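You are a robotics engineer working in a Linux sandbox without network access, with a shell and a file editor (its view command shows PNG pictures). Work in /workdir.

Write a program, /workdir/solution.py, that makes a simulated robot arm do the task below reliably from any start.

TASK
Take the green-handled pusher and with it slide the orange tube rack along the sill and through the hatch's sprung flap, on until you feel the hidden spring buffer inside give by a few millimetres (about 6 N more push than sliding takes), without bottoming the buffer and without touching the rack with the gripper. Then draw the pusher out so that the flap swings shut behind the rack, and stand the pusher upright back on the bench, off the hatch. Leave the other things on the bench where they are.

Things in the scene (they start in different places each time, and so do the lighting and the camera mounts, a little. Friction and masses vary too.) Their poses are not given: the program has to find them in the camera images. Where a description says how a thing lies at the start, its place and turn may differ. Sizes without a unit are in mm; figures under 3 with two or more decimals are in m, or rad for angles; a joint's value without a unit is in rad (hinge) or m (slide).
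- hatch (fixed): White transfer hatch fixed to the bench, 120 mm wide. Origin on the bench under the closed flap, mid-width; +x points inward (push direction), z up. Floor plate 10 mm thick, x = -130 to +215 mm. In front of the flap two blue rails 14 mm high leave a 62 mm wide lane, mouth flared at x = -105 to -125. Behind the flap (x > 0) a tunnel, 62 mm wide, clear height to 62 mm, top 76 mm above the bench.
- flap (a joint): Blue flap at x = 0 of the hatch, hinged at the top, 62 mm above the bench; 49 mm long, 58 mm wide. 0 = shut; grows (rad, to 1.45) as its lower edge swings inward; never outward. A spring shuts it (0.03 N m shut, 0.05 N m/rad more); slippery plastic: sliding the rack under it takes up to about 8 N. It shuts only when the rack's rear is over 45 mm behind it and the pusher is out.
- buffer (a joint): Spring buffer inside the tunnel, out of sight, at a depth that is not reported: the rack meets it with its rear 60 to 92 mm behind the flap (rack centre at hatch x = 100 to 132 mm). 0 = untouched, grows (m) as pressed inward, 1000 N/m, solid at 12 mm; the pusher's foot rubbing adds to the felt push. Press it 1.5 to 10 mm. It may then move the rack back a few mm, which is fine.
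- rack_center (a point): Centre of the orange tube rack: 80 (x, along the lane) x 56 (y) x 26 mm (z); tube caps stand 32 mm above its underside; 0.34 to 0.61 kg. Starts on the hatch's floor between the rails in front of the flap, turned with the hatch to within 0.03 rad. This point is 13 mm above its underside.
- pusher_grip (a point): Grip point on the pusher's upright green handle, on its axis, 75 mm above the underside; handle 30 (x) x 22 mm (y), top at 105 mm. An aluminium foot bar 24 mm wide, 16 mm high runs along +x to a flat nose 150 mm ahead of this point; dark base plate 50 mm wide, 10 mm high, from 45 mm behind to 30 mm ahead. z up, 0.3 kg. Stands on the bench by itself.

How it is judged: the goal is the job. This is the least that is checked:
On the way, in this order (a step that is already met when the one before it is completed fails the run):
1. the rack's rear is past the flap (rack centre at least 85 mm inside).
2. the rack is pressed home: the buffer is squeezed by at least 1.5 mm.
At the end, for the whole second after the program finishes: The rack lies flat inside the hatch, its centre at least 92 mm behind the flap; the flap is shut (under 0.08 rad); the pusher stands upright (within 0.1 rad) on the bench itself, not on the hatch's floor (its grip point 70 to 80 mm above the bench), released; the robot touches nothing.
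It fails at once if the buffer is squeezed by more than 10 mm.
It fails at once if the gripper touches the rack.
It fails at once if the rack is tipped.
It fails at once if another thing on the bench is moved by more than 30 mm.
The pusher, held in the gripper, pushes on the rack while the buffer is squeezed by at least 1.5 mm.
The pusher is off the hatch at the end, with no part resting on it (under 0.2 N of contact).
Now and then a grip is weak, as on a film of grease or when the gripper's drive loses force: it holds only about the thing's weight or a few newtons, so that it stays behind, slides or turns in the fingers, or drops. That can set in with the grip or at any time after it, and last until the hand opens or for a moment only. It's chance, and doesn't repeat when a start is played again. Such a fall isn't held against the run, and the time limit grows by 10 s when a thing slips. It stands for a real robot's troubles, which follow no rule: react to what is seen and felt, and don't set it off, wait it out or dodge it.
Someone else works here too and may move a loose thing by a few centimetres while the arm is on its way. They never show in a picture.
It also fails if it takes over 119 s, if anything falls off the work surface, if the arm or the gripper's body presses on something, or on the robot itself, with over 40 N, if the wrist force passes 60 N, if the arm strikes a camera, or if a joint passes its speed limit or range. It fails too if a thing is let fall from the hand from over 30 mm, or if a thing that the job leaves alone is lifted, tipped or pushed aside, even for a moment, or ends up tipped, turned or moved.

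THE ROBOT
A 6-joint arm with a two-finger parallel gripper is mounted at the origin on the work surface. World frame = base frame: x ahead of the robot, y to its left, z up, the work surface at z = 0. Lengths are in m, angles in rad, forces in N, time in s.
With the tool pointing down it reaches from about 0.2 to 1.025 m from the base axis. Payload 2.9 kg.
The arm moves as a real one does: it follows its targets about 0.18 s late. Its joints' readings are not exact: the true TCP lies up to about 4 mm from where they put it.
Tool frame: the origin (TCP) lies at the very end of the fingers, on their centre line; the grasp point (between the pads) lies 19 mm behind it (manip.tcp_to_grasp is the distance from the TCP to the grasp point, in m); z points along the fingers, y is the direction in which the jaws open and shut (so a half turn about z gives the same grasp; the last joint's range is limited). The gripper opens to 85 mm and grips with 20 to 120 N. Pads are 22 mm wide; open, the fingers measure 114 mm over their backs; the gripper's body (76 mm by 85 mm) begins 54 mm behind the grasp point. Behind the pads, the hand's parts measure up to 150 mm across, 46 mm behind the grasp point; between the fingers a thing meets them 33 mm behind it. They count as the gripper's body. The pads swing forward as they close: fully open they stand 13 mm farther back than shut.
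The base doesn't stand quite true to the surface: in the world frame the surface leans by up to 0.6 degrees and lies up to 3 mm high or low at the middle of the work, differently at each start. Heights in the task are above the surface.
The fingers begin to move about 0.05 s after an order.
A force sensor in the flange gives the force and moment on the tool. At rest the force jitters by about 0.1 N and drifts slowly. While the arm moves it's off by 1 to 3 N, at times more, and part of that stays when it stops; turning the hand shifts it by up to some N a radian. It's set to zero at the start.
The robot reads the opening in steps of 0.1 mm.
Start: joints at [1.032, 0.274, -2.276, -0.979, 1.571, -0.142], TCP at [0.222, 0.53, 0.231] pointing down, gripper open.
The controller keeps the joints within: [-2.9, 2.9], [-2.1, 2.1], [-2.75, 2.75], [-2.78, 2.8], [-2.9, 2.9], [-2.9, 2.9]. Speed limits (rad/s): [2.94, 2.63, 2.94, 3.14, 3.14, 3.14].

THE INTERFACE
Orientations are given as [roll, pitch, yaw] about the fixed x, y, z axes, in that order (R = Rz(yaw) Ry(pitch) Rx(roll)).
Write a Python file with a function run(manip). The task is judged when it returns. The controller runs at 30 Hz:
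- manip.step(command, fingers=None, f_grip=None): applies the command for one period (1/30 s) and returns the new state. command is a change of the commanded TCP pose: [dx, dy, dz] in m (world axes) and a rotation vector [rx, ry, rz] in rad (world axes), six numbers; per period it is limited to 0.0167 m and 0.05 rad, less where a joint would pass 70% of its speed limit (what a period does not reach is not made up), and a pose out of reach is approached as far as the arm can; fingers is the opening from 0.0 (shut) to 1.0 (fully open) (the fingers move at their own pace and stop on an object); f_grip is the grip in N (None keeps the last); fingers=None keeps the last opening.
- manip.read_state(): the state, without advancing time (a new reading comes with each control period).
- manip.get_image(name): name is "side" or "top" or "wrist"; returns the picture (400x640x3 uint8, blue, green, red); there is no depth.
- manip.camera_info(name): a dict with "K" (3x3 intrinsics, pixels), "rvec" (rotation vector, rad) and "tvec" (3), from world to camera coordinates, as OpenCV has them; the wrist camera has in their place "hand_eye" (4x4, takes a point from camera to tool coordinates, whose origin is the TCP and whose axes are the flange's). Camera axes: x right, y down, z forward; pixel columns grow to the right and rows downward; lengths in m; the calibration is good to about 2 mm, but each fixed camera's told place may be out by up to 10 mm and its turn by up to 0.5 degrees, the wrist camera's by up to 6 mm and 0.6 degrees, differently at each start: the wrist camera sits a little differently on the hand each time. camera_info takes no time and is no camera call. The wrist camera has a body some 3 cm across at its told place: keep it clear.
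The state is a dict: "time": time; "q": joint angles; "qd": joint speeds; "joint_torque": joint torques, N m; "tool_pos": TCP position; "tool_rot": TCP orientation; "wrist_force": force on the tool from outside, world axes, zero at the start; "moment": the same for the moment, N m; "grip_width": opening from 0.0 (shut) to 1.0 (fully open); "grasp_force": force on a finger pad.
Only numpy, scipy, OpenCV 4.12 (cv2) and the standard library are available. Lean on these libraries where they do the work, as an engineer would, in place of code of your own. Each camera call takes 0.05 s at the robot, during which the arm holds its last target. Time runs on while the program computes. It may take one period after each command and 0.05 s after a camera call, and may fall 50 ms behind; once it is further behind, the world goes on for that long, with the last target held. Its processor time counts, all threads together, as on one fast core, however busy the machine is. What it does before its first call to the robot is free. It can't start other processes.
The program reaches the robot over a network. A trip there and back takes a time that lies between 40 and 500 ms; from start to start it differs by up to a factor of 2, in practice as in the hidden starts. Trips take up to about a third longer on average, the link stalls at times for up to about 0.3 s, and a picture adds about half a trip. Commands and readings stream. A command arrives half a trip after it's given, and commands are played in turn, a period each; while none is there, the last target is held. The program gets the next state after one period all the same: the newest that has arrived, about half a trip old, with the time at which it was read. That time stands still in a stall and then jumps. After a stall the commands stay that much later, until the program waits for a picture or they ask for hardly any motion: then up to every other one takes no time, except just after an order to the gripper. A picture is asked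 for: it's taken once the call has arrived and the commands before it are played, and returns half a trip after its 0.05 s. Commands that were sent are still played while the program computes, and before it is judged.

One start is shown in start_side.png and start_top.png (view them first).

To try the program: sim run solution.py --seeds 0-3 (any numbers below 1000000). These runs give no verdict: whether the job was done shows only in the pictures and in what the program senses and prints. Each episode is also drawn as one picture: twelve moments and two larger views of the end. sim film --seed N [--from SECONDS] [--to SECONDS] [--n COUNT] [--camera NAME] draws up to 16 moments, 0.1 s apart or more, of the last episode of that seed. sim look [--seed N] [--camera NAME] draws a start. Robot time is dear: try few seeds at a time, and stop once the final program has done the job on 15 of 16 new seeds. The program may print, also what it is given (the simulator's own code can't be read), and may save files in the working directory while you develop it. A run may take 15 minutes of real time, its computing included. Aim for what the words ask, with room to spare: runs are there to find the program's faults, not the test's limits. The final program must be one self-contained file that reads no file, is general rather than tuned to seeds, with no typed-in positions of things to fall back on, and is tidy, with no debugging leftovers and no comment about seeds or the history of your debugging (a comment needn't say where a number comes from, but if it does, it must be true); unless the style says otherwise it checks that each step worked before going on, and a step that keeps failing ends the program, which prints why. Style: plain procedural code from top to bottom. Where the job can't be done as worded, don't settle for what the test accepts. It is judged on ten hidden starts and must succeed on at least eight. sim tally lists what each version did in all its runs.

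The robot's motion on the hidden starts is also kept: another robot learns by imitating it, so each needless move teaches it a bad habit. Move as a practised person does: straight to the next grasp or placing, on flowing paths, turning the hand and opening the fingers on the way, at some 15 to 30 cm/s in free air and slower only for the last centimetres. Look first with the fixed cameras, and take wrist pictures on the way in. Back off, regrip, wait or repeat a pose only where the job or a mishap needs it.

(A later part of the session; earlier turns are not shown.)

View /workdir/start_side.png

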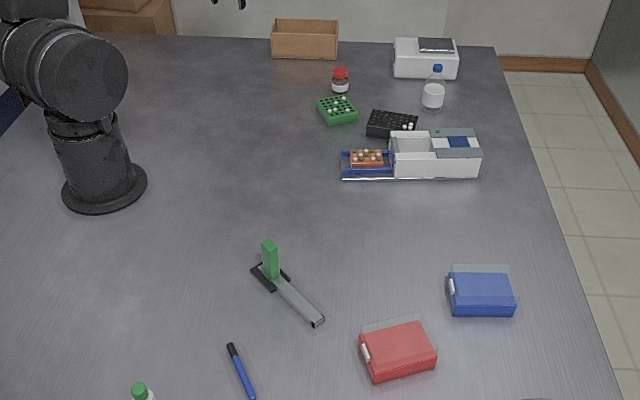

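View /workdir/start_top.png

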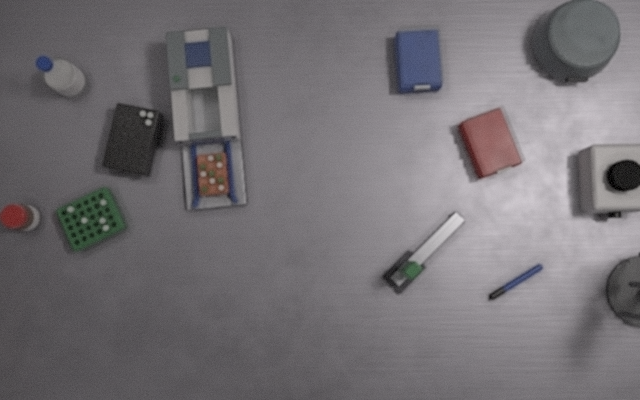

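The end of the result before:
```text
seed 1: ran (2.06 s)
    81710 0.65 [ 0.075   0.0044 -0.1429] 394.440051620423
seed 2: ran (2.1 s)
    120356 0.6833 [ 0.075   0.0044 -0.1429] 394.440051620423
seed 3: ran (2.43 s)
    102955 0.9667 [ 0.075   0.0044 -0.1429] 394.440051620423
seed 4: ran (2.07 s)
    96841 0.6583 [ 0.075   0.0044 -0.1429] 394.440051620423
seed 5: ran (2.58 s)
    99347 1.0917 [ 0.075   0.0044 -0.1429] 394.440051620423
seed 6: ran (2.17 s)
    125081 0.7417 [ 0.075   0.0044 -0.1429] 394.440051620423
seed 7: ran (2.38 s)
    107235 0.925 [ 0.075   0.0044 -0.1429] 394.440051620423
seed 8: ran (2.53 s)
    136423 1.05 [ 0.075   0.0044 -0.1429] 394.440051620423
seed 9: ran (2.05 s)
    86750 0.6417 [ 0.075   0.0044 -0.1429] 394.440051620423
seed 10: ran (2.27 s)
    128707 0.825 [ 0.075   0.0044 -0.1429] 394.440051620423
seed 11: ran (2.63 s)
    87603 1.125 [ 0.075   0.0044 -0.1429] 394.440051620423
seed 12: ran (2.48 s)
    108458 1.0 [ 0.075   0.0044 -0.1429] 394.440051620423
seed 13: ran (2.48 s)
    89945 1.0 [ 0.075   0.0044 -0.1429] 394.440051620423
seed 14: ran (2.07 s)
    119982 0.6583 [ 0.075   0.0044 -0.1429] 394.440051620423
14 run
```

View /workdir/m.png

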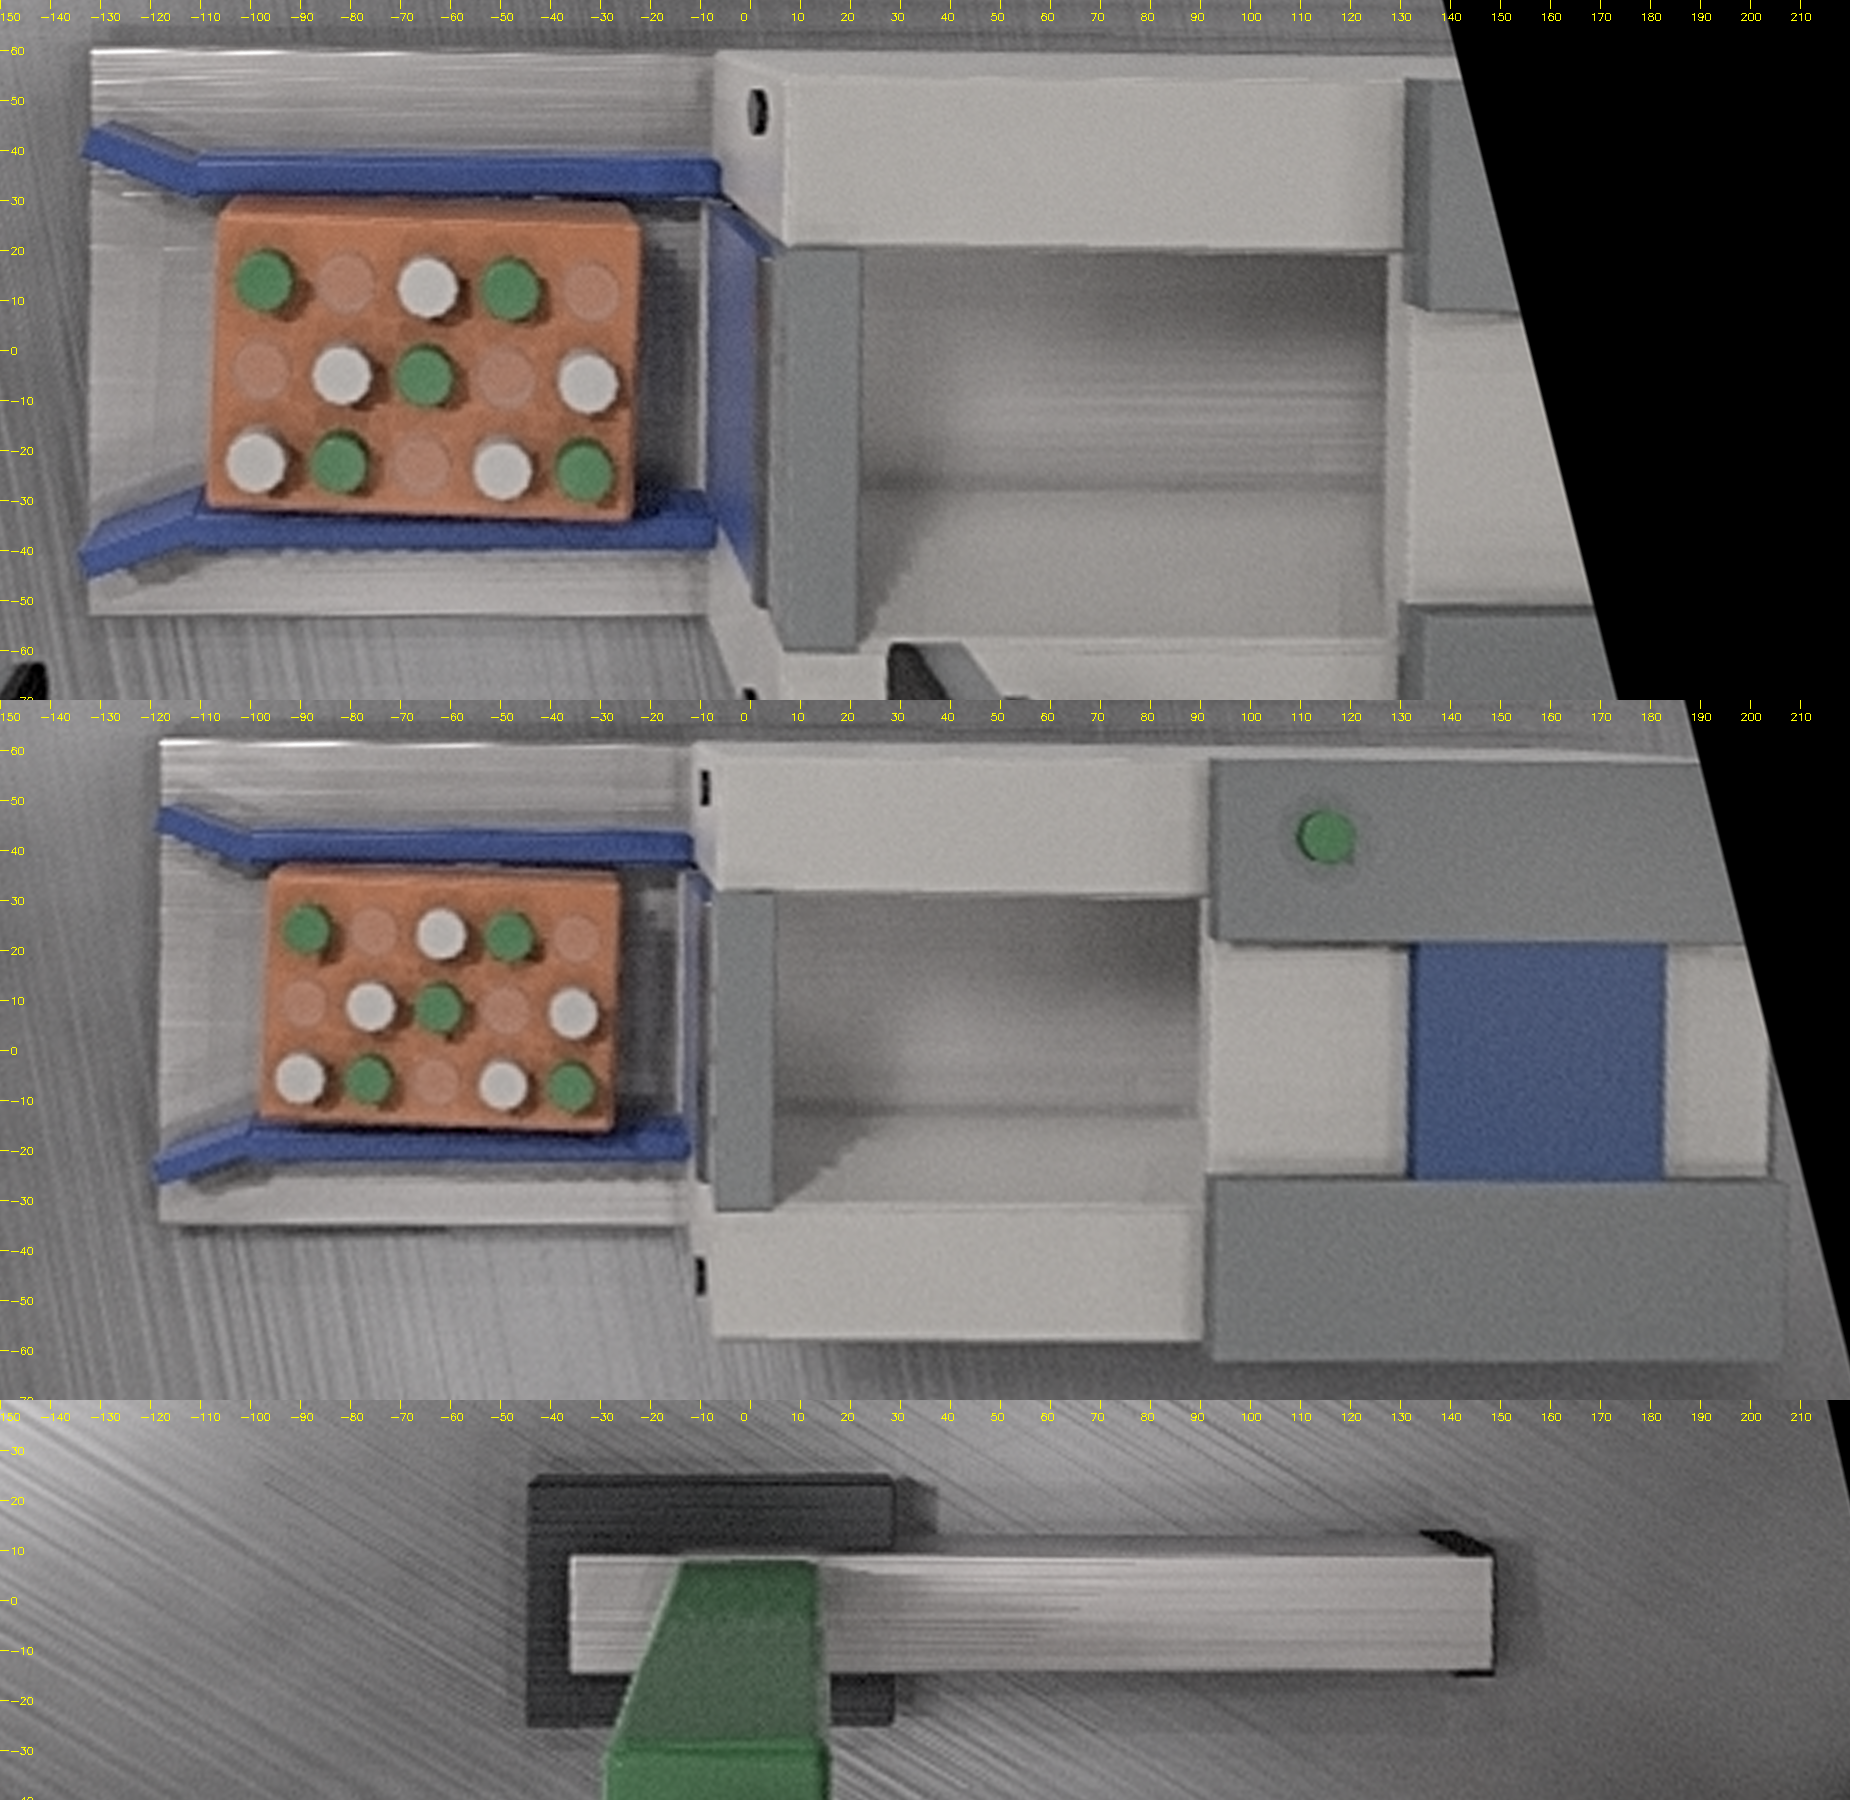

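```bash
cd /workdir; cat > t2.py <<'E'
import pickle,cv2,numpy as np
from scipy.optimize import least_squares
np.set_printoptions(precision=4,suppress=True,linewidth=200)
L,V=pickle.load(open('d/p1.pkl','rb'))
q=np.array([s['q'] for c,s in L]);p=np.array([s['tool_pos'] for c,s in L])
r=p[:,0]*np.cos(q[:,0])+p[:,1]*np.sin(q[:,0]);lat=-p[:,0]*np.sin(q[:,0])+p[:,1]*np.cos(q[:,0]);print(lat.mean(),lat.std())
print((q[:,1]-q[:,2]+q[:,3])[::40])
a=q[:,1];b=q[:,1]-q[:,2]
A=np.c_[np.exp(1j*a),np.exp(1j*b),np.exp(1j*(b+q[:,3])),np.ones(len(a))];w=p[:,2]+1j*r
x=np.linalg.lstsq(A,w,rcond=None)[0];print(x,abs(A@x-w).max())
for z in(.066,.082,.11,.14,.2):
  print(z,[ (rr,least_squares(lambda u:(lambda e:[e.real,e.imag])(x[0]*np.exp(1j*u[0])+x[1]*np.exp(1j*(u[0]-u[1]))+x[2]*1j+x[3]-z-1j*np.sqrt(rr**2-lat.mean()**2)),[.4,-2.5]).x.round(2).tolist()) for rr in(.35,.38,.4,.42,.44,.46)])
cv2.imwrite('m.png',cv2.resize(cv2.convertScaleAbs(V[0][0][260:400,100:540],alpha=1.8),None,fx=4,fy=4,interpolation=cv2.INTER_CUBIC))
E
python3 t2.py
```

View /workdir/m.png

View /workdir/pics/film_2_0.png

```text
0.0817260804649328 0.0001384118238193294
[1.572  1.5716 1.5614 1.5712 1.5704 1.5775 1.5724 1.5598 1.5714 1.5699]
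[0.458 -0.j     0.3667+0.j     0.2407+0.2269j 0.3215-0.j    ] 2.100706262654303e-07
0.066 [(0.35, [2.29, -3.26]), (0.38, [1.08, -2.9]), (0.4, [0.97, -2.84]), (0.42, [0.89, -2.78]), (0.44, [0.84, -2.72]), (0.46, [0.8, -2.67])]
0.082 [(0.35, [1.32, -3.04]), (0.38, [0.98, -2.91]), (0.4, [0.87, -2.85]), (0.42, [0.8, -2.78]), (0.44, [0.76, -2.73]), (0.46, [0.73, -2.67])]
0.11 [(0.35, [1.03, -3.04]), (0.38, [0.76, -2.91]), (0.4, [0.68, -2.85]), (0.42, [0.64, -2.78]), (0.44, [0.61, -2.73]), (0.46, [0.6, -2.67])]
0.14 [(0.35, [0.63, -2.99]), (0.38, [0.51, -2.89]), (0.4, [0.47, -2.83]), (0.42, [0.46, -2.77]), (0.44, [0.45, -2.71]), (0.46, [0.45, -2.66])]
0.2 [(0.35, [-0.0, -2.87]), (0.38, [0.06, -2.8]), (0.4, [0.1, -2.75]), (0.42, [0.13, -2.7]), (0.44, [0.16, -2.65]), (0.46, [0.19, -2.6])]
```

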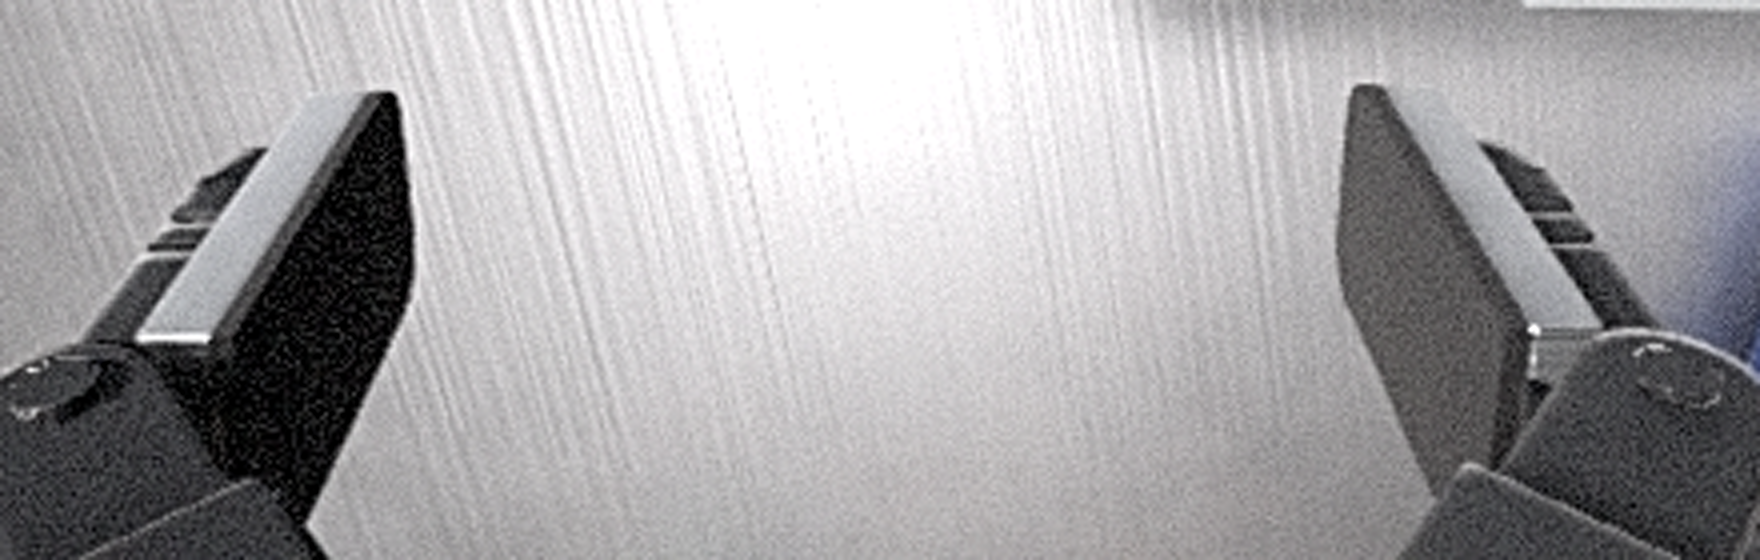

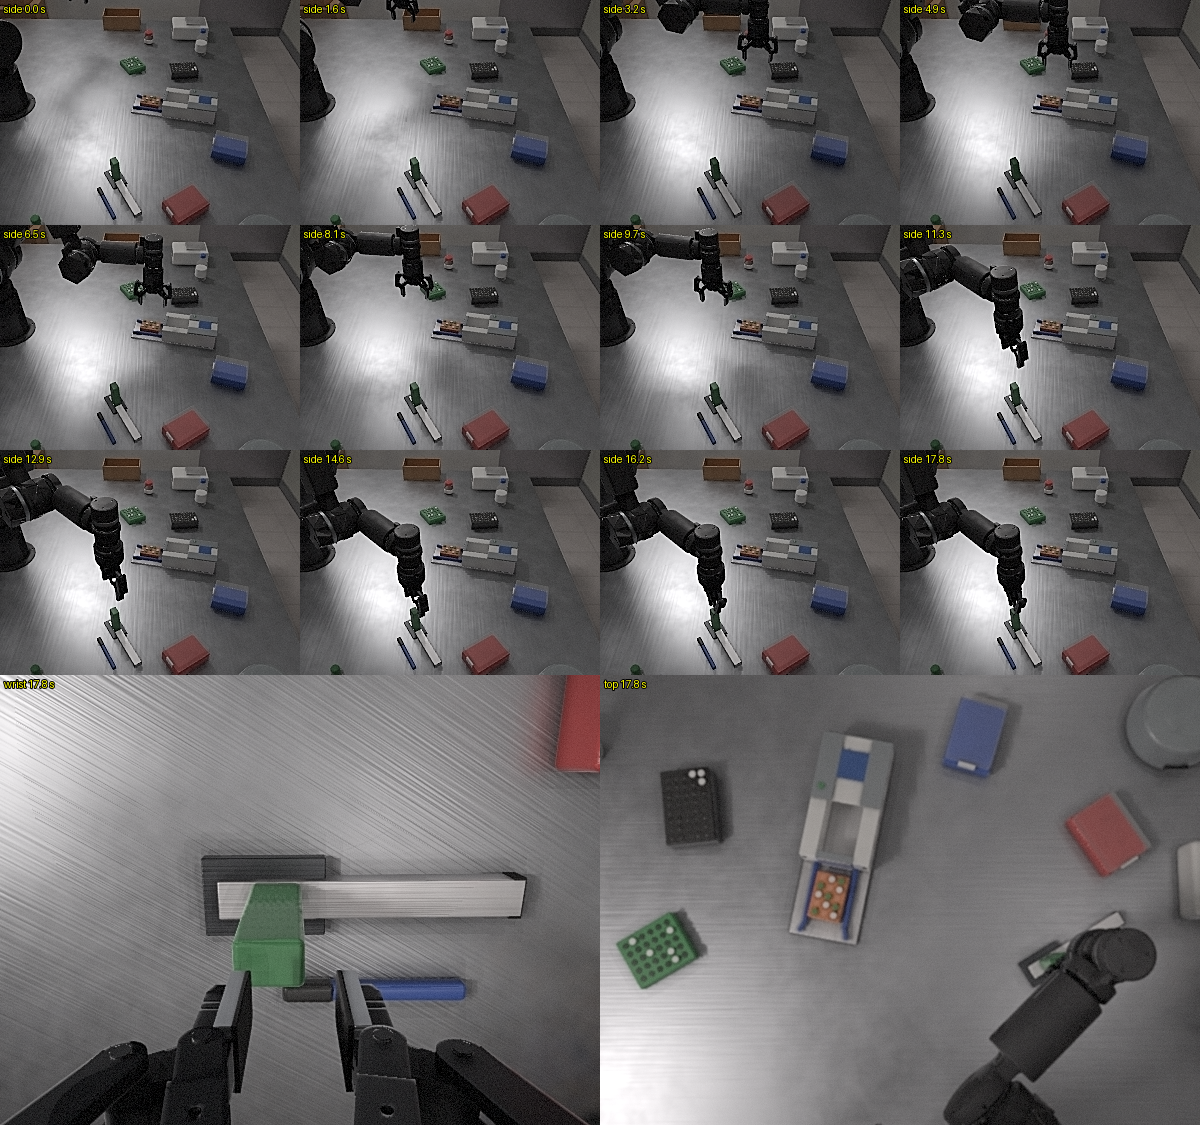

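```bash
cd /workdir; cat > vis.py <<'E'
import cv2
import numpy as np
from scipy.ndimage import gaussian_filter1d
from scipy.optimize import least_squares
from scipy.spatial.transform import Rotation

MM = 1e-3


# ---------------------------------------------------------------- geometry

def frame(x=0.0, y=0.0, z=0.0, roll=0.0, pitch=0.0, yaw=0.0):
    T = np.eye(4)
    T[:3, :3] = Rotation.from_euler("xyz", [roll, pitch, yaw]).as_matrix()
    T[:3, 3] = x, y, z
    return T


def nudge(d):
    """The transform made of the shift d[:3] and the rotation vector d[3:]."""
    T = np.eye(4)
    T[:3, :3] = cv2.Rodrigues(np.array(d[3:], float))[0]
    T[:3, 3] = d[:3]
    return T


def apply(T, points):
    return np.asarray(points) @ T[:3, :3].T + T[:3, 3]


def yaw_of(T):
    return np.arctan2(T[1, 0], T[0, 0])


def lean_of(T):
    return np.arccos(np.clip(T[2, 2], -1, 1))


def wrap(angle):
    return (angle + np.pi) % (2 * np.pi) - np.pi


inv = np.linalg.inv


# ---------------------------------------------------------------- shapes

def box(colour, xs, ys, zs, place=np.eye(4)):
    """A box given in mm. Its outline is sought in `colour`; without one it only hides things."""
    lo, hi = np.sort(np.array([xs, ys, zs], float) * MM).T
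    return dict(colour=colour, half=(hi - lo) / 2, place=place @ frame(*(lo + hi) / 2))


def screen(shape, place):
    """The shape at `place`, as something that only hides what is behind it."""
    return [dict(b, colour=None, place=place @ b["place"]) for b in shape]


PUSHER = [box("green", (-15, 15), (-11, 11), (16, 105)),
          box("dark", (-45, 30), (-25, 25), (0, 10)),
          box("light", (-35, 150), (-12, 12), (15.9, 16)),
          box(None, (-35, 150), (-11.9, 11.9), (0, 15.8))]
RACK = [box("orange", (-40, 40), (-28, 28), (0, 26))]
FLAP = [box("blue", (-1.5, 1.5), (-29, 29), (13, 60))]
HATCH = [box("blue", (139, 189), (-23, 23), (76, 77)), box(None, (0, 11), (-31, 31), (62, 76)),
         box(None, (97, 215), (-31, 31), (62, 75.9))]
for side in (-1, 1):
    HATCH += [box("blue", (-105, 0), (31 * side, 37 * side), (10, 24)),
              box("blue", (-21.5, 0), (-3, 3), (10, 24), frame(-0.105, 0.034 * side, yaw=-0.38 * side)),
              box(None, (0, 215), (31 * side, 58 * side), (10, 76))]
PADS = [box("dark", (-11, 11), (42.5 * side, 44 * side), (-50, -13)) for side in (-1, 1)]


# ---------------------------------------------------------------- vision

def make_view(image, K, world_to_camera):
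    """A picture as colour-contrast maps, with its camera."""
    b, g, r = cv2.split(cv2.GaussianBlur(image.astype(np.float32), (0, 0), 0.8))
    light = np.log((b + g + r) / 3 + 15)
    maps = dict(light=light, dark=-light,
                green=3 * np.maximum(g - np.maximum(r, b), 0) / (g + 25),
                blue=2 * np.maximum(b - np.maximum(r, g), 0) / (b + 25),
                orange=3 * np.maximum(np.minimum(r - g, 2 * (g - b)), 0) / (r + 25))
    return dict(maps=maps, K=K, P=K @ world_to_camera[:3], eye=inv(world_to_camera)[:3, 3], image=image)


def project(view, points):
    p = points @ view["P"][:, :3].T + view["P"][:, 3]
    return p[..., :2] / np.maximum(p[..., 2:], 1e-3)


def at_height(view, pixel, z):
    ray = np.linalg.solve(view["P"][:, :3], [pixel[0], pixel[1], 1.0])
    return view["eye"] + ray * (z - view["eye"][2]) / ray[2]


def pixel_size(view, point):
    return (view["P"][2, :3] @ point + view["P"][2, 3]) / view["K"][0, 0]


def sample(view, colour, pixels):
    return cv2.remap(view["maps"][colour], pixels.astype(np.float32), None, cv2.INTER_LINEAR,
                     borderMode=cv2.BORDER_REPLICATE)


def blobs(view, colour, z, least, most):
    """Centres, taken at height z, of the patches of a colour with an area (m^2) in the range."""
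    mask = (cv2.blur(view["maps"][colour], (3, 3)) > 0.25).astype(np.uint8)
    _, _, stats, centres = cv2.connectedComponentsWithStats(mask)
    found = []
    for area, centre in zip(stats[1:, cv2.CC_STAT_AREA], centres[1:]):
        if area > 20:
            point = at_height(view, centre, z)
            if least < area * pixel_size(view, point) ** 2 < most and np.hypot(*point[:2]) < 1.0:
                found.append(point)
    return found


def ray_entry(b, eye, points):
    """Where the rays from the eye enter a box: 1 at the points themselves, inf if they miss it."""
    to_box = inv(b["place"])
    start = apply(to_box, eye)
    along = apply(to_box, points) - start + 1e-12
    t0, t1 = (-b["half"] - start) / along, (b["half"] - start) / along
    enter, leave = np.minimum(t0, t1).max(-1), np.maximum(t0, t1).min(-1)
    return np.where(enter < leave, enter, np.inf)


def outline(view, shape, pose, spacing):
    """The visible silhouette: points (shape frame), outward normals (image), colours, edge numbers."""
    eye = apply(inv(pose), view["eye"])
    points, tangents, outward, colours, edges = [], [], [], [], []
    for b in shape:
        if b["colour"] is None:
            continue
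        local_eye, half = apply(inv(b["place"]), eye), b["half"]
        for i, j, k in ((0, 1, 2), (1, 2, 0), (2, 0, 1)):
            n = int(2 * half[i] / spacing)
            for sj, sk in ((1, 1), (1, -1), (-1, 1), (-1, -1)):
                if n == 0 or (sj * local_eye[j] > half[j]) == (sk * local_eye[k] > half[k]):
                    continue
                p = np.empty((n, 3))
                p[:, i], p[:, j], p[:, k] = (np.arange(n) - (n - 1) / 2) * spacing, sj * half[j], sk * half[k]
                p = apply(b["place"], p)
                points.append(p)
                outward.append(p - b["place"][:3, 3])
                tangents += [b["place"][:3, i]] * n
                colours += [b["colour"]] * n
                edges += [len(points)] * n
    points, outward = np.vstack(points), np.vstack(outward)
    tangents, colours, edges = np.array(tangents), np.array(colours), np.array(edges)
    across = np.cross(points - eye, tangents)
    across *= (np.sign((across * outward).sum(1)) / np.linalg.norm(across, axis=1))[:, None]
    beside = points + 0.7 * MM * across
    pixels = project(view, apply(pose, points))
    normals = (project(view, apply(pose, points + MM * tangents)) - pixels) @ [[0, 1], [-1, 0]]
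    sense = np.sign((normals * (project(view, apply(pose, beside)) - pixels)).sum(1))
    normals *= (sense / (np.linalg.norm(normals, axis=1) + 1e-9))[:, None]
    keep = ((pixels > 3) & (pixels < np.array(view["maps"]["light"].shape[::-1]) - 4)).all(1)
    for b in shape:
        keep &= ray_entry(b, eye, points) > 0.998
        if b["colour"]:
            keep &= (colours != b["colour"]) | np.isinf(ray_entry(b, eye, beside))
    return points[keep], normals[keep], colours[keep], edges[keep]


def match(view, shape, pose, shifts=np.zeros((1, 3)), gap=1.5):
    """How well (up to 1) the shape's outline fits the picture, for each world shift of the pose."""
    spacing = max(4 * MM, 2 * gap * pixel_size(view, pose[:3, 3]))
    points, normals, colours, _ = outline(view, shape, pose, spacing)
    scores = []
    for colour in np.unique(colours):
        pick = colours == colour
        pixels = project(view, apply(pose, points[pick]) + shifts[:, None])
        step = sample(view, colour, pixels - gap * normals[pick]) - sample(view, colour, pixels + gap * normals[pick])
        scores.append(np.tanh(step / 0.25).sum(1) / (pick.sum() + 2))
    return np.sum(scores, 0) / len({b["colour"] for b in shape} - {None}) + np.zeros(len(shifts))


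def search(view, shape, poses, reach, pitch):
    """The best of the poses, each slid over a level grid: (score, pose)."""
    line = np.arange(-round(reach / pitch), round(reach / pitch) + 1) * pitch
    shifts = np.array([(x, y, 0.0) for x in line for y in line])
    best = (-1.0, np.eye(4))
    for pose in poses:
        scores = match(view, shape, pose, shifts, max(1.8, 0.8 * pitch / pixel_size(view, pose[:3, 3])))
        if scores.max() > best[0]:
            best = (scores.max(), frame(*shifts[scores.argmax()]) @ pose)
    return best


def refine(view, shape, pose, freedom):
    """Pull the outline onto the picture's edges. `freedom` is the pose's uncertainty along and
    about its own axes. Returns (score, pose)."""
    freedom, u = np.array(freedom, float), np.zeros(6)
    size = pixel_size(view, pose[:3, 3])
    for width in (5 * MM, 3 * MM, 1.5 * MM):
        now = pose @ nudge(u * freedom)
        points, normals, colours, edges = outline(view, shape, now, max(2 * MM, 2 * size))
        if len(points) < 10:
            return 0.0, pose
        pixels = project(view, apply(now, points))
        offsets = np.linspace(-1, 1, 41) * max(2.0, width / size)
        slope = np.empty((len(points), len(offsets)))
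        for edge in np.unique(edges):
            pick = edges == edge
            n, colour = normals[pick][:, None], colours[pick][0]
            line = pixels[pick][:, None] + offsets[:, None] * n
            step = sample(view, colour, line - 0.7 * n) - sample(view, colour, line + 0.7 * n)
            slope[pick] = gaussian_filter1d(step, 1.5, axis=0, mode="nearest")
        slope *= 1 - 0.4 * np.linspace(-1, 1, 41) ** 2
        found = pixels + offsets[slope.argmax(1), None] * normals
        weight = np.clip(slope.max(1) / 0.15, 0, 1)

        def misfit(v):
            error = project(view, apply(pose @ nudge(v * freedom), points)) - found
            error = (error * normals).sum(1)
            return np.r_[weight * np.sign(error) * np.sqrt(np.log1p(error ** 2)), v]

        u = least_squares(misfit, u, method="lm", max_nfev=70, xtol=1e-3, ftol=1e-3).x
    pose = pose @ nudge(u * freedom)
    return match(view, shape, pose)[0], pose
E
cat > dev.py <<'E'
import pickle,glob,time,cv2,numpy as np
np.set_printoptions(precision=4,suppress=True,linewidth=200)
ids='106949 81710 120356 102955 96841 99347 125081 107235 136423 86750 128707 87603 108458 89945 119982'.split()
def six(T):
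    from scipy.spatial.transform import Rotation
    return np.r_[(T[:3,3]*1e3).round(1),Rotation.from_matrix(T[:3,:3]).as_euler('xyz').round(3)]
def draw(S,view,items,k=2,crop=None):
    im=cv2.resize(view['image'],None,fx=k,fy=k,interpolation=cv2.INTER_CUBIC)
    for sh,po in items:
        p,n,c,e=S.outline(view,sh,po,.003);px=(S.project(view,S.apply(po,p))+.5)*k-.5
        for a in px: cv2.circle(im,tuple(np.round(a).astype(int).tolist()),1,(0,255,255),-1)
    if crop: im=cv2.getRectSubPix(im,crop,tuple(((px.min(0)+px.max(0))/2).round().tolist()))
    return im
def grid(a,n):
    a=a+[a[0]*0]*(-len(a)%n);cv2.imwrite('m.png',np.vstack([np.hstack(a[i:i+n]) for i in range(0,len(a),n)]))
E
cat > t3.py <<'E'
from dev import *
import vis as S
from vis import *
A=[]
for i,d in enumerate(ids):
    D=pickle.load(open(f'd/p0_{d}.pkl','rb'))
    for n in('side','top'):
        im,c=D[n];t=time.process_time();v=make_view(im,c['K'],nudge(np.r_[c['tvec'],c['rvec']]))
        R=[search(v,PUSHER,[frame(p[0],p[1],yaw=y) for y in np.arange(0,6.28,.1)],.012,.003) for p in blobs(v,'green',.065,3e-4,5e-3)]
        s,P=refine(v,PUSHER,max(R,key=lambda r:r[0])[1],[.01,.01,0,0,0,.1]);t1=time.process_time()-t
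        print(i,n,np.round([r[0] for r in R],2),round(s,2),six(P)[[0,1,5]],'r',np.hypot(*P[:2,3]).round(3),round(t1,2),end=' | ')
        R=[search(v,HATCH+screen(RACK,frame(-.06,0,.01)),[frame(p[0],p[1],yaw=y)@frame(.06) for y in np.arange(-.6,.6,.04)],.024,.003) for p in blobs(v,'orange',.033,1e-3,8e-3)]
        s,H=refine(v,HATCH+screen(RACK,frame(-.06,0,.01)),max(R,key=lambda r:r[0])[1],[.01,.01,0,0,0,.1])
        s2,K=refine(v,RACK+screen(HATCH,frame(.06,0,-.01)),search(v,RACK,[H@frame(-.06,0,.01)],.03,.003)[1],[.01,.01,0,0,0,.03])
        print(np.round([r[0] for r in R],2),round(s,2),six(H)[[0,1,5]],round(s2,2),six(inv(H)@K)[[0,1]])
        A+=[draw(S,v,[(PUSHER,P)],2,(250,240)),draw(S,v,[(HATCH,H)],1.4,(240,240))]
grid(A,8)
E
OMP_NUM_THREADS=1 python3 t3.py
```

View /workdir/m.png

```text
0 side [0.66 0.27] 0.77 [ 477.4   -370.2     -1.034] r 0.604 0.17 | [0.87] 0.81 [649.6    -2.     -0.206] 0.64 [-60.6   4.3]
0 top [0.74] 0.8 [ 485.7   -369.3     -1.031] r 0.61 0.1 | [0.67] 0.63 [660.6  -2.8  -0.2] 0.83 [-58.1   1.8]
1 side [0.75] 0.83 [ 599.5   -226.4      2.155] r 0.641 0.1 | [0.85] 0.82 [723.1    34.9     0.164] 0.57 [-54.9   2.9]
1 top [0.77] 0.79 [ 591.4   -202.4      2.164] r 0.625 0.11 | [0.7] 0.7 [715.4    61.7     0.183] 0.82 [-56.    0.3]
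2 side [0.82] 0.81 [ 514.1   -177.6     -2.368] r 0.544 0.11 | [0.75] 0.68 [708.5   -53.5    -0.156] 0.34 [-64.2  14.5]
2 top [0.86] 0.84 [ 515.2   -181.1     -2.395] r 0.546 0.1 | [0.61] 0.61 [709.7   -59.2    -0.165] 0.89 [-62.7  -0.3]
3 side [0.84] 0.87 [ 525.9   -171.2     -1.604] r 0.553 0.1 | [0.81] 0.77 [631.9   39.5    0.04] 0.6 [-52.8   2.6]
3 top [0.85] 0.85 [ 521.7   -170.1     -1.611] r 0.549 0.1 | [0.65] 0.61 [629.8   43.9    0.04] 0.81 [-52.3   0.9]
4 side [0.75 0.24] 0.8 [ 568.3   -243.6      2.747] r 0.618 0.16 | [0.79] 0.74 [713.5     4.     -0.178] 0.45 [-54.5  14.2]
4 top [0.81] 0.81 [ 565.2   -240.8      2.728] r 0.614 0.11 | [0.74] 0.71 [711.4     5.1    -0.176] 0.59 [-51.    2.4]
5 side [0.71] 0.68 [ 458.    -194.1      1.366] r 0.497 0.09 | [0.85] 0.83 [717.   198.4   -0.08] 0.47 [-68.8  13.1]
5 top [0.74] 0.8 [ 459.1   -196.8      1.348] r 0.499 0.1 | [0.64] 0.63 [719.    186.4    -0.092] 0.71 [-65.4  -1.9]
6 side [0.79 0.3 ] 0.81 [ 362.2   -231.6     -0.342] r 0.43 0.15 | [0.02 0.86] 0.84 [654.5   -31.1    -0.055] 0.62 [-56.8   3.7]
6 top [0.73] 0.75 [ 355.4  -247.3    -0.32] r 0.433 0.1 | [0.63] 0.61 [646.6   -43.8    -0.045] 0.81 [-55.8  -0.6]
7 side [0.82 0.24] 0.87 [ 452.1   -176.6      0.754] r 0.485 0.16 | [0.78] 0.75 [687.4    21.6    -0.108] 0.52 [-54.4   4.4]
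7 top [0.82] 0.85 [ 457.6   -183.6      0.762] r 0.493 0.1 | [0.65] 0.65 [691.8     9.8    -0.108] 0.71 [-53.1   1.3]
8 side [0.79] 0.77 [ 529.2   -391.8      0.689] r 0.658 0.09 | [0.81] 0.79 [709.     93.5     0.105] 0.6 [-63.2   3. ]
8 top [0.78] 0.76 [ 531.7   -385.1      0.694] r 0.657 0.08 | [0.68] 0.65 [714.2   105.8     0.113] 0.86 [-65.2   0.9]
9 side [0.71] 0.73 [ 558.8   -337.       1.523] r 0.653 0.09 | [0.71] 0.67 [656.1    75.      0.107] 0.56 [-65.5   6.4]
9 top [0.81] 0.82 [ 575.3   -336.3      1.523] r 0.666 0.1 | [0.62] 0.59 [676.9    76.9     0.114] 0.84 [-65.9   2. ]
10 side [0.25] 0.2 [ 497.    -156.3      2.818] r 0.521 0.09 | [0.76] 0.73 [684.2    84.5    -0.159] 0.62 [-64.7   4.5]
10 top [0.76] 0.77 [ 503.1   -199.8      0.836] r 0.541 0.1 | [0.61] 0.59 [685.7    63.8    -0.149] 0.54 [-60.1  -2.3]
11 side [0.8  0.28] 0.8 [ 397.3   -185.4      0.007] r 0.438 0.15 | [0.8] 0.78 [673.8   -55.4    -0.178] 0.57 [-52.6   3.9]
11 top [0.81] 0.81 [ 386.3   -186.6      0.003] r 0.429 0.09 | [0.74] 0.72 [660.5   -57.9    -0.192] 0.81 [-50.5  -0.8]
12 side [0.88] 0.88 [ 547.4   -257.7     -0.298] r 0.605 0.1 | [0.81] 0.78 [657.6    42.3    -0.108] 0.68 [-51.9   4.8]
12 top [0.77] 0.78 [ 555.5   -256.2     -0.317] r 0.612 0.11 | [0.65] 0.63 [668.8    42.     -0.132] 0.81 [-49.6   1.3]
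13 side [0.84] 0.83 [ 490.7   -353.6      0.186] r 0.605 0.11 | [0.81] 0.77 [709.9    37.     -0.114] 0.36 [-53.4  19.6]
13 top [0.15 0.81] 0.8 [ 505.    -351.5      0.205] r 0.615 0.17 | [0.55] 0.54 [724.4    40.4    -0.094] 0.74 [-51.4   2. ]
14 side [0.87] 0.89 [ 527.1   -275.3      0.426] r 0.595 0.09 | [0.86] 0.83 [629.8   -53.6     0.155] 0.69 [-56.7   4. ]
14 top [0.8] 0.8 [ 527.5   -258.8      0.431] r 0.588 0.1 | [0.68] 0.62 [632.1   -34.3     0.147] 0.82 [-57.6  -1.4]
Traceback (most recent call last):
  File "/workdir/t3.py", line 17, in <module>
    grid(A,8)
    ~~~~^^^^^
  File "/workdir/dev.py", line 15, in grid
    a=a+[a[0]*0]*(-len(a)%n);cv2.imwrite('m.png',np.vstack([np.hstack(a[i:i+n]) for i in range(0,len(a),n)]))
                                                 ~~~~~~~~~^^^^^^^^^^^^^^^^^^^^^^^^^^^^^^^^^^^^^^^^^^^^^^^^^^
ValueError: all the input array dimensions except for the concatenation axis must match exactly, but along dimension 1, the array at index 0 has size 1960 and the array at index 7 has size 1980
```

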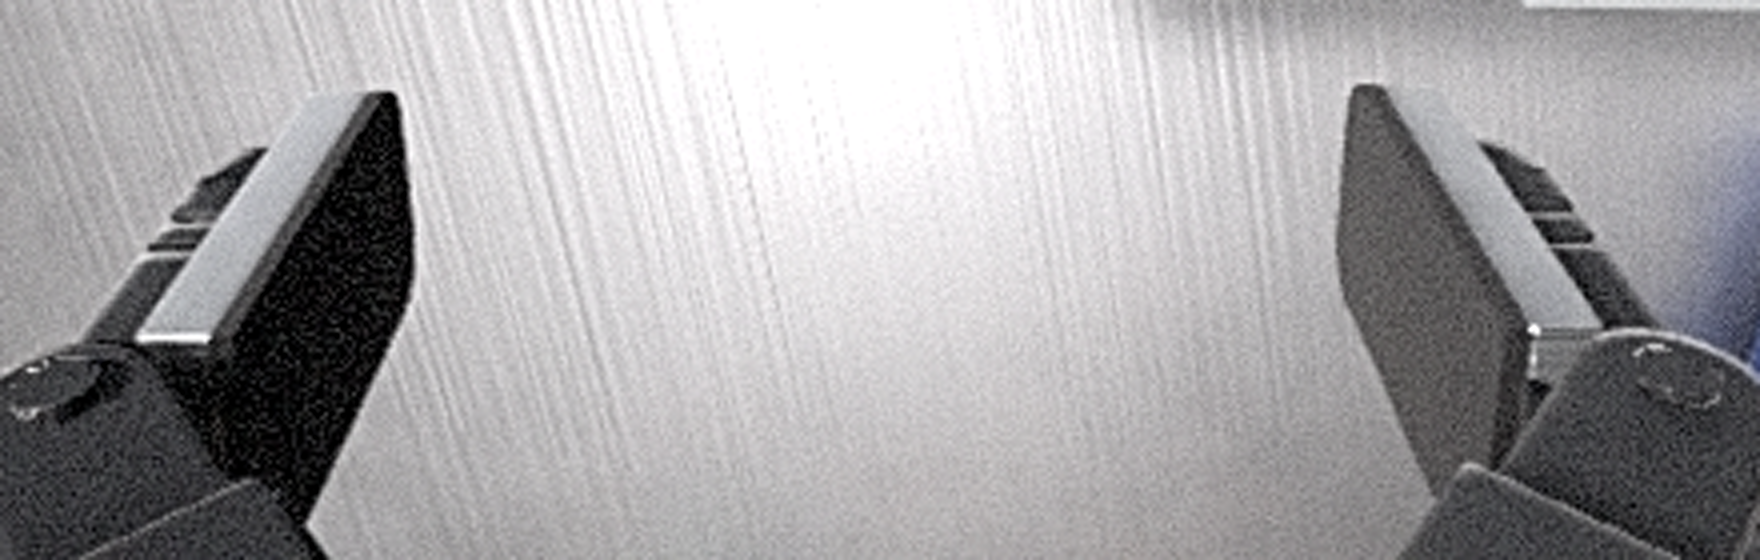

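```bash
cd /workdir; cat > mot.py <<'E'


# ---------------------------------------------------------------- the arm

def base_angle(point):
    return np.arctan2(point[1], point[0]) - np.arcsin(SHOULDER_OFFSET / np.hypot(point[0], point[1]))


def elbow_bend(tool):
    wrist = tool[:3, 3] - HAND_LENGTH * tool[:3, 2]
    turn = base_angle(wrist)
    plane = np.array([[np.cos(turn), np.sin(turn), 0], [0, 0, 1]])
    out, up = plane @ tool[:3, 2]
    span = plane @ wrist - WRIST_LINK * np.array([-up, out]) / np.hypot(out, up) - [0, SHOULDER_HEIGHT]
    return np.arccos(np.clip((span @ span - UPPER_ARM ** 2 - FOREARM ** 2) / (2 * UPPER_ARM * FOREARM), -1, 1))


def least_lean(tool_at, bend=ELBOW_BEND):
    """Near the base the elbow can't fold enough for an upright hand: the pose with the least lean."""
    for lean in np.arange(0, 0.6, 0.004):
        tool = tool_at(lean)
        if elbow_bend(tool) < bend:
            return tool
    raise Failure("a pose that the job needs is too near the robot's base")


def to_coordinates(tool):
    """Position, lean (rotation vector, x and y) and yaw, the yaw unwrapped as the last joint has it."""
    axis = np.cross([0, 0, -1.0], tool[:3, 2])
    lean = axis / np.sinc(np.arccos(np.clip(-tool[2, 2], -1, 1)) / np.pi)
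    middle = base_angle(tool[:3, 3])
    yaw = yaw_of(nudge(np.r_[0, 0, 0, -lean]) @ tool)
    return np.r_[tool[:3, 3], lean[:2], middle + wrap(yaw - middle)]


def to_tool(c):
    return nudge(np.r_[c[:5], 0]) @ frame(roll=np.pi, yaw=c[5])


def measured(arm):
    return frame(*arm.state["tool_pos"], *arm.state["tool_rot"])


def command(arm, tool, fingers=None, grip=None):
    turn = Rotation.from_matrix(tool[:3, :3] @ arm.target[:3, :3].T).as_rotvec()
    arm.state = arm.manip.step(np.r_[tool[:3, 3] - arm.target[:3, 3], turn], fingers, grip)
    arm.target = tool


def glide(arm, legs, stop=lambda: False, blend=0.45):
    """Flow through the (tool pose, speed) legs with rounded corners. False if `stop` cut it short."""
    knots = np.array([to_coordinates(tool) for tool in [arm.target] + [tool for tool, _ in legs]])
    change = np.diff(knots, axis=0)
    spans = np.max([np.linalg.norm(change[:, :3], axis=1) / [speed for _, speed in legs],
                    np.linalg.norm(change[:, 3:5], axis=1) / LEAN_RATE,
                    np.abs(change[:, 5]) / TURN_RATE], axis=0)
    times = np.r_[0, np.cumsum(spans + 1e-6)]
    ticks = np.arange(0, times[-1] + PERIOD, PERIOD)
    window = np.hanning(round(blend / PERIOD) + 2)[1:-1]
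    steps = [np.convolve(np.diff(np.interp(ticks, times, k)), window / window.sum()) for k in knots.T]
    for c in knots[0] + np.cumsum(steps, axis=1).T:
        command(arm, to_tool(c))
        if stop():
            return False
    return True


def wait(arm, seconds, until=lambda: False):
    for _ in range(round(seconds / PERIOD)):
        if until():
            return True
        command(arm, arm.target)
    return False


def sweep(start, end):
    """Legs from start to end: straight, or bowed just enough to keep away from the base."""
    a, b = to_coordinates(start), to_coordinates(end)
    line = np.linspace(a, b, 13)[1:]
    radii = np.linspace(np.hypot(*a[:2]), np.hypot(*b[:2]), 13)[1:]
    angles = np.linspace(np.arctan2(a[1], a[0]), np.arctan2(b[1], b[0]), 13)[1:]
    bow = np.zeros_like(line)
    bow[:, :2] = radii[:, None] * np.c_[np.cos(angles), np.sin(angles)] - line[:, :2]
    limit = max(ELBOW_BEND - 0.05, elbow_bend(start), elbow_bend(end)) + 0.005
    for share in np.arange(0, 1.5, 0.1):
        tools = [to_tool(c) for c in line + share * bow]
        if max(map(elbow_bend, tools)) < limit:
            break
    return [(tool, FAST) for tool in tools]


def fixed_view(arm, name):
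    info, image = arm.manip.camera_info(name), arm.manip.get_image(name)
    return make_view(image, info["K"], nudge(np.r_[info["tvec"], info["rvec"]]))
E
cat > exp.py <<'E'
from types import SimpleNamespace
from dev import six
PERIOD=1/30;FAST=.28;LEAN_RATE=.4;TURN_RATE=1.15;ELBOW_BEND=2.70
SHOULDER_HEIGHT,SHOULDER_OFFSET,UPPER_ARM,FOREARM,WRIST_LINK,HAND_LENGTH=.3215,.0817,.458,.3667,.2407,.2269
class Failure(Exception):pass
#MOT
def run(m):
    arm=SimpleNamespace(manip=m,state=m.read_state());arm.target=measured(arm)
    v=fixed_view(arm,'top')
    R=[search(v,PUSHER,[frame(p[0],p[1],yaw=y) for y in np.arange(0,6.28,.1)],.012,.003) for p in blobs(v,'green',.065,3e-4,5e-3)]
    s,P=refine(v,PUSHER,max(R,key=lambda r:r[0])[1],[.01,.01,0,0,0,.1])
    HH=HATCH+screen(RACK,frame(-.06,0,.01))
    R=[search(v,HH,[frame(p[0],p[1],yaw=y)@frame(.06) for y in np.arange(-.6,.6,.04)],.024,.003) for p in blobs(v,'orange',.033,1e-3,8e-3)]
    s,H=refine(v,HH,max(R,key=lambda r:r[0])[1],[.01,.01,0,0,0,.1]);print('top',six(P),six(H))
    side=1 if wrap(yaw_of(P)-base_angle(P[:3,3]))<1.0 else -1
    G=frame(z=.061,roll=np.pi,yaw=side*np.pi/2)
    glide(arm,sweep(arm.target,frame(z=.07)@P@G));wait(arm,.2)
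    info=m.camera_info('wrist');he=info['hand_eye'];im=m.get_image('wrist');arm.state=m.read_state()
    v=make_view(im,info['K'],inv(he));s,d=refine(v,PADS,search(v,PADS,[frame(z=z) for z in np.arange(-.009,.0091,.002)],.01,.001)[1],[.005]*3+[0]*3);print('pads',s,six(d))
    he=inv(d)@he
    v=make_view(im,info['K'],inv(measured(arm)@he))
    s,P=refine(v,PUSHER,search(v,PUSHER,[P],.03,.002)[1],[.01,.01,.003,0,0,.1]);print('wrist',s,six(P))
    glide(arm,[(frame(z=.04)@P@G,.15),(P@G,.1)]);wait(arm,.1)
    command(arm,arm.target,0,100);wait(arm,1.3);print(arm.state['grip_width']*85,arm.state['grasp_force'])
    at=lambda x,y,z:least_lean(lambda l:H@frame(x,y,z,pitch=l)@frame(-.15)@G)
    up=frame(z=.07)@arm.target
    glide(arm,[(up,.2)]+sweep(up,at(-.07,-.05 if side>0 else -.022,.07)));wait(arm,.2)
    def look():
        im=m.get_image('wrist');arm.state=m.read_state();return make_view(im,info['K'],inv(measured(arm)@he))
    v=look();print('track',six(inv(arm.target)@measured(arm)),arm.state['q'],elbow_bend(measured(arm)))
    HELD=PUSHER+[box(None,(-40,40),(-14,14),(58,130))]
    s,Q=refine(v,HELD,measured(arm)@inv(G),[.002,.003,.003,.02,.01,.03]);print('inhand',s,six(G@inv(measured(arm))@Q));G=inv(Q)@measured(arm)
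    HH=HH+screen(PUSHER,inv(H)@Q)
    s,H=search(v,HH,[H],.03,.002)
    s,K=search(v,RACK,[H@frame(-.06,0,.01)],.02,.002)
    s,H=refine(v,HATCH+screen(RACK,inv(H)@K)+screen(PUSHER,inv(H)@Q),H,[.01,.01,.003,0,0,.02]);print('hatch',s,six(H),six(inv(H)@K))
    x0=(inv(H)@K)[0,3]-.055;Z=.016
    nose=lambda:apply(inv(H)@measured(arm)@inv(G),[.15,0,0])
    glide(arm,[(at(x0,0,.05),.15),(at(x0,0,Z),.1)]+[(at(x,0,Z),.07) for x in np.linspace(x0,.04,16)[1:]])
    x=.04;log=[];n=0
    for i in range(400):
        log.append((nose()[0],-arm.state['wrist_force']@H[:3,0]));a=np.array(log);xm=a[-1,0]
        w=(a[:,0]<xm-.007)&(a[:,0]>xm-.016)
        dF=np.median(a[-5:,1])-np.median(a[w,1]) if xm>.058 else 0
        if dF>5 or n: n+=1
        else: x=max(x,min(x+.0005,xm+.006-max(dF,0)*.0008,.1))
        if n>25:break
        command(arm,at(x,0,Z))
    print('stop',x,dF)
    v=look();s,Q=refine(v,HELD,measured(arm)@inv(G),[.002,.003,.003,.02,.02,.03]);print('inhand',s,six(G@inv(measured(arm))@Q))
    glide(arm,[(at(-.015,0,Z),.12),(at(-.03,0,.045),.15),(at(-.02,-.12,.045),.2),(at(-.015,-.12,.008),.1)])
    f0=None
    for i in range(150):
        z=nose()[2]
        if f0 is None and z<.012:f0=arm.state['wrist_force'][2]
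        if f0 is not None and arm.state['wrist_force'][2]>f0+5:break
        command(arm,frame(z=-.0002*(f0 is not None))@arm.target)
    print('touch',nose(),six(measured(arm)@inv(G)))
    wait(arm,.5);command(arm,arm.target,1);wait(arm,.8);glide(arm,[(frame(z=.07)@arm.target,.2)]);wait(arm,.2);look();m.get_image('top');m.get_image('side')
    m.note=H
E
cat > wrap.txt <<'E'

_run=run
def run(manip):
    import pickle,traceback
    class W:
        tcp_to_grasp=manip.tcp_to_grasp;note=None
        def step(s,c,fingers=None,f_grip=None):
            r=manip.step(c,fingers,f_grip);L.append((np.array(c),fingers,f_grip,r));return r
        def read_state(s):return manip.read_state()
        def camera_info(s,n):return manip.camera_info(n)
        def get_image(s,n):
            im=manip.get_image(n);V.append((n,im,manip.read_state(),manip.camera_info(n),len(L)));return im
    L=[];V=[];w=W();tag='%d'%(abs(manip.camera_info('top')['tvec'][0])*1e6)
    try:_run(w)
    except Exception: print(traceback.format_exc()[-900:])
    finally:
        print('tag',tag);pickle.dump((L,V,w.note),open('/workdir/d/r_%s.pkl'%tag,'wb'))
E
python3 - <<'E'
e=open('exp.py').read().replace('#MOT',open('mot.py').read()).replace('from dev import six',"np.set_printoptions(precision=4,suppress=True,linewidth=200)\nsix=lambda T:np.r_[(T[:3,3]*1e3).round(1),Rotation.from_matrix(T[:3,:3]).as_euler('xyz').round(3)]")
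open('e1.py','w').write(open('vis.py').read()+e+open('wrap.txt').read())
E
sim run e1.py --seeds 0-1
```

```text
seed 0: ran (32.52 s, 0.3 s of it while the program computed)
  peaks (forces smoothed over 0.04 s; joint_speed as a share of its limit): {'wrist_N': 59.11, 'joint_speed': 0.3}
  printed:
    top [ 485.8   -369.4      0.       0.       0.      -1.031] [660.6    -2.7     0.      0.      0.     -0.199]
    pads 0.8249024991635923 [-2.8  2.6 -3.3  0.   0.   0. ]
    wrist 0.7569371861165055 [ 480.4   -367.8     -5.1      0.       0.      -1.012]
    28.851229508196717 97.86401867866516
    track [-0.4    0.2   -0.1    0.001  0.002  0.002] [-0.2088  0.4336 -2.6971 -1.5273  1.5721 -1.578 ] 2.697242445158487
    inhand 0.770532142046784 [-1.5   -0.3   -0.9    0.047 -0.002  0.007]
    hatch 0.8093841552734375 [647.5     2.1     6.9     0.      0.     -0.186] [-56.8     0.6     3.1     0.      0.     -0.014]
    stop 0.09529310295745741 6.955267959713527
    inhand 0.6047954430336446 [-0.3    2.3    0.4    0.074  0.003 -0.01 ]
    touch [-0.0147 -0.1198 -0.008 ] [463.5   -85.2    -1.2     0.001  -0.001  -0.186]
    tag 106949
seed 1: ran (39.64 s, 0.26 s of it while the program computed)
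  peaks (forces smoothed over 0.04 s; joint_speed as a share of its limit): {'wrist_N': 9.01, 'joint_speed': 0.43}
  printed:
    top [ 591.6   -202.5      0.       0.       0.       2.165] [715.3    61.6     0.      0.      0.      0.183]
    pads 0.808505305537471 [-2.2 -3.5 -3.2  0.   0.   0. ]
    wrist 0.6605023476530757 [ 596.7   -215.7    -12.1      0.       0.       2.172]
    29.554918032786887 29.88686889410019
    track [ 0.5   -0.7   -0.    -0.    -0.001 -0.001] [-0.1639  0.5023 -2.5407 -1.4714  1.5721  1.2225] 2.540765137551733
    inhand 0.03414219246409628 [ 0.3    2.7   -2.    -0.012  0.004  0.007]
    hatch 0.851496350634229 [719.5    53.5     1.2     0.      0.      0.181] [-56.6    -2.6     8.8     0.      0.      0.002]
    stop 0.1 -0.047064431613559776
    inhand 0.11426799816383149 [-0.4    4.3    3.3   -0.006  0.006  0.011]
    touch [-0.0147 -0.1195 -0.0184] [579.1   -93.9   -17.2    -0.001   0.      0.182]
    tag 81710
seed 0 drawn, picture: /workdir/pics/film_18_0.png
seed 1 drawn, picture: /workdir/pics/film_18_1.png
2 run
```

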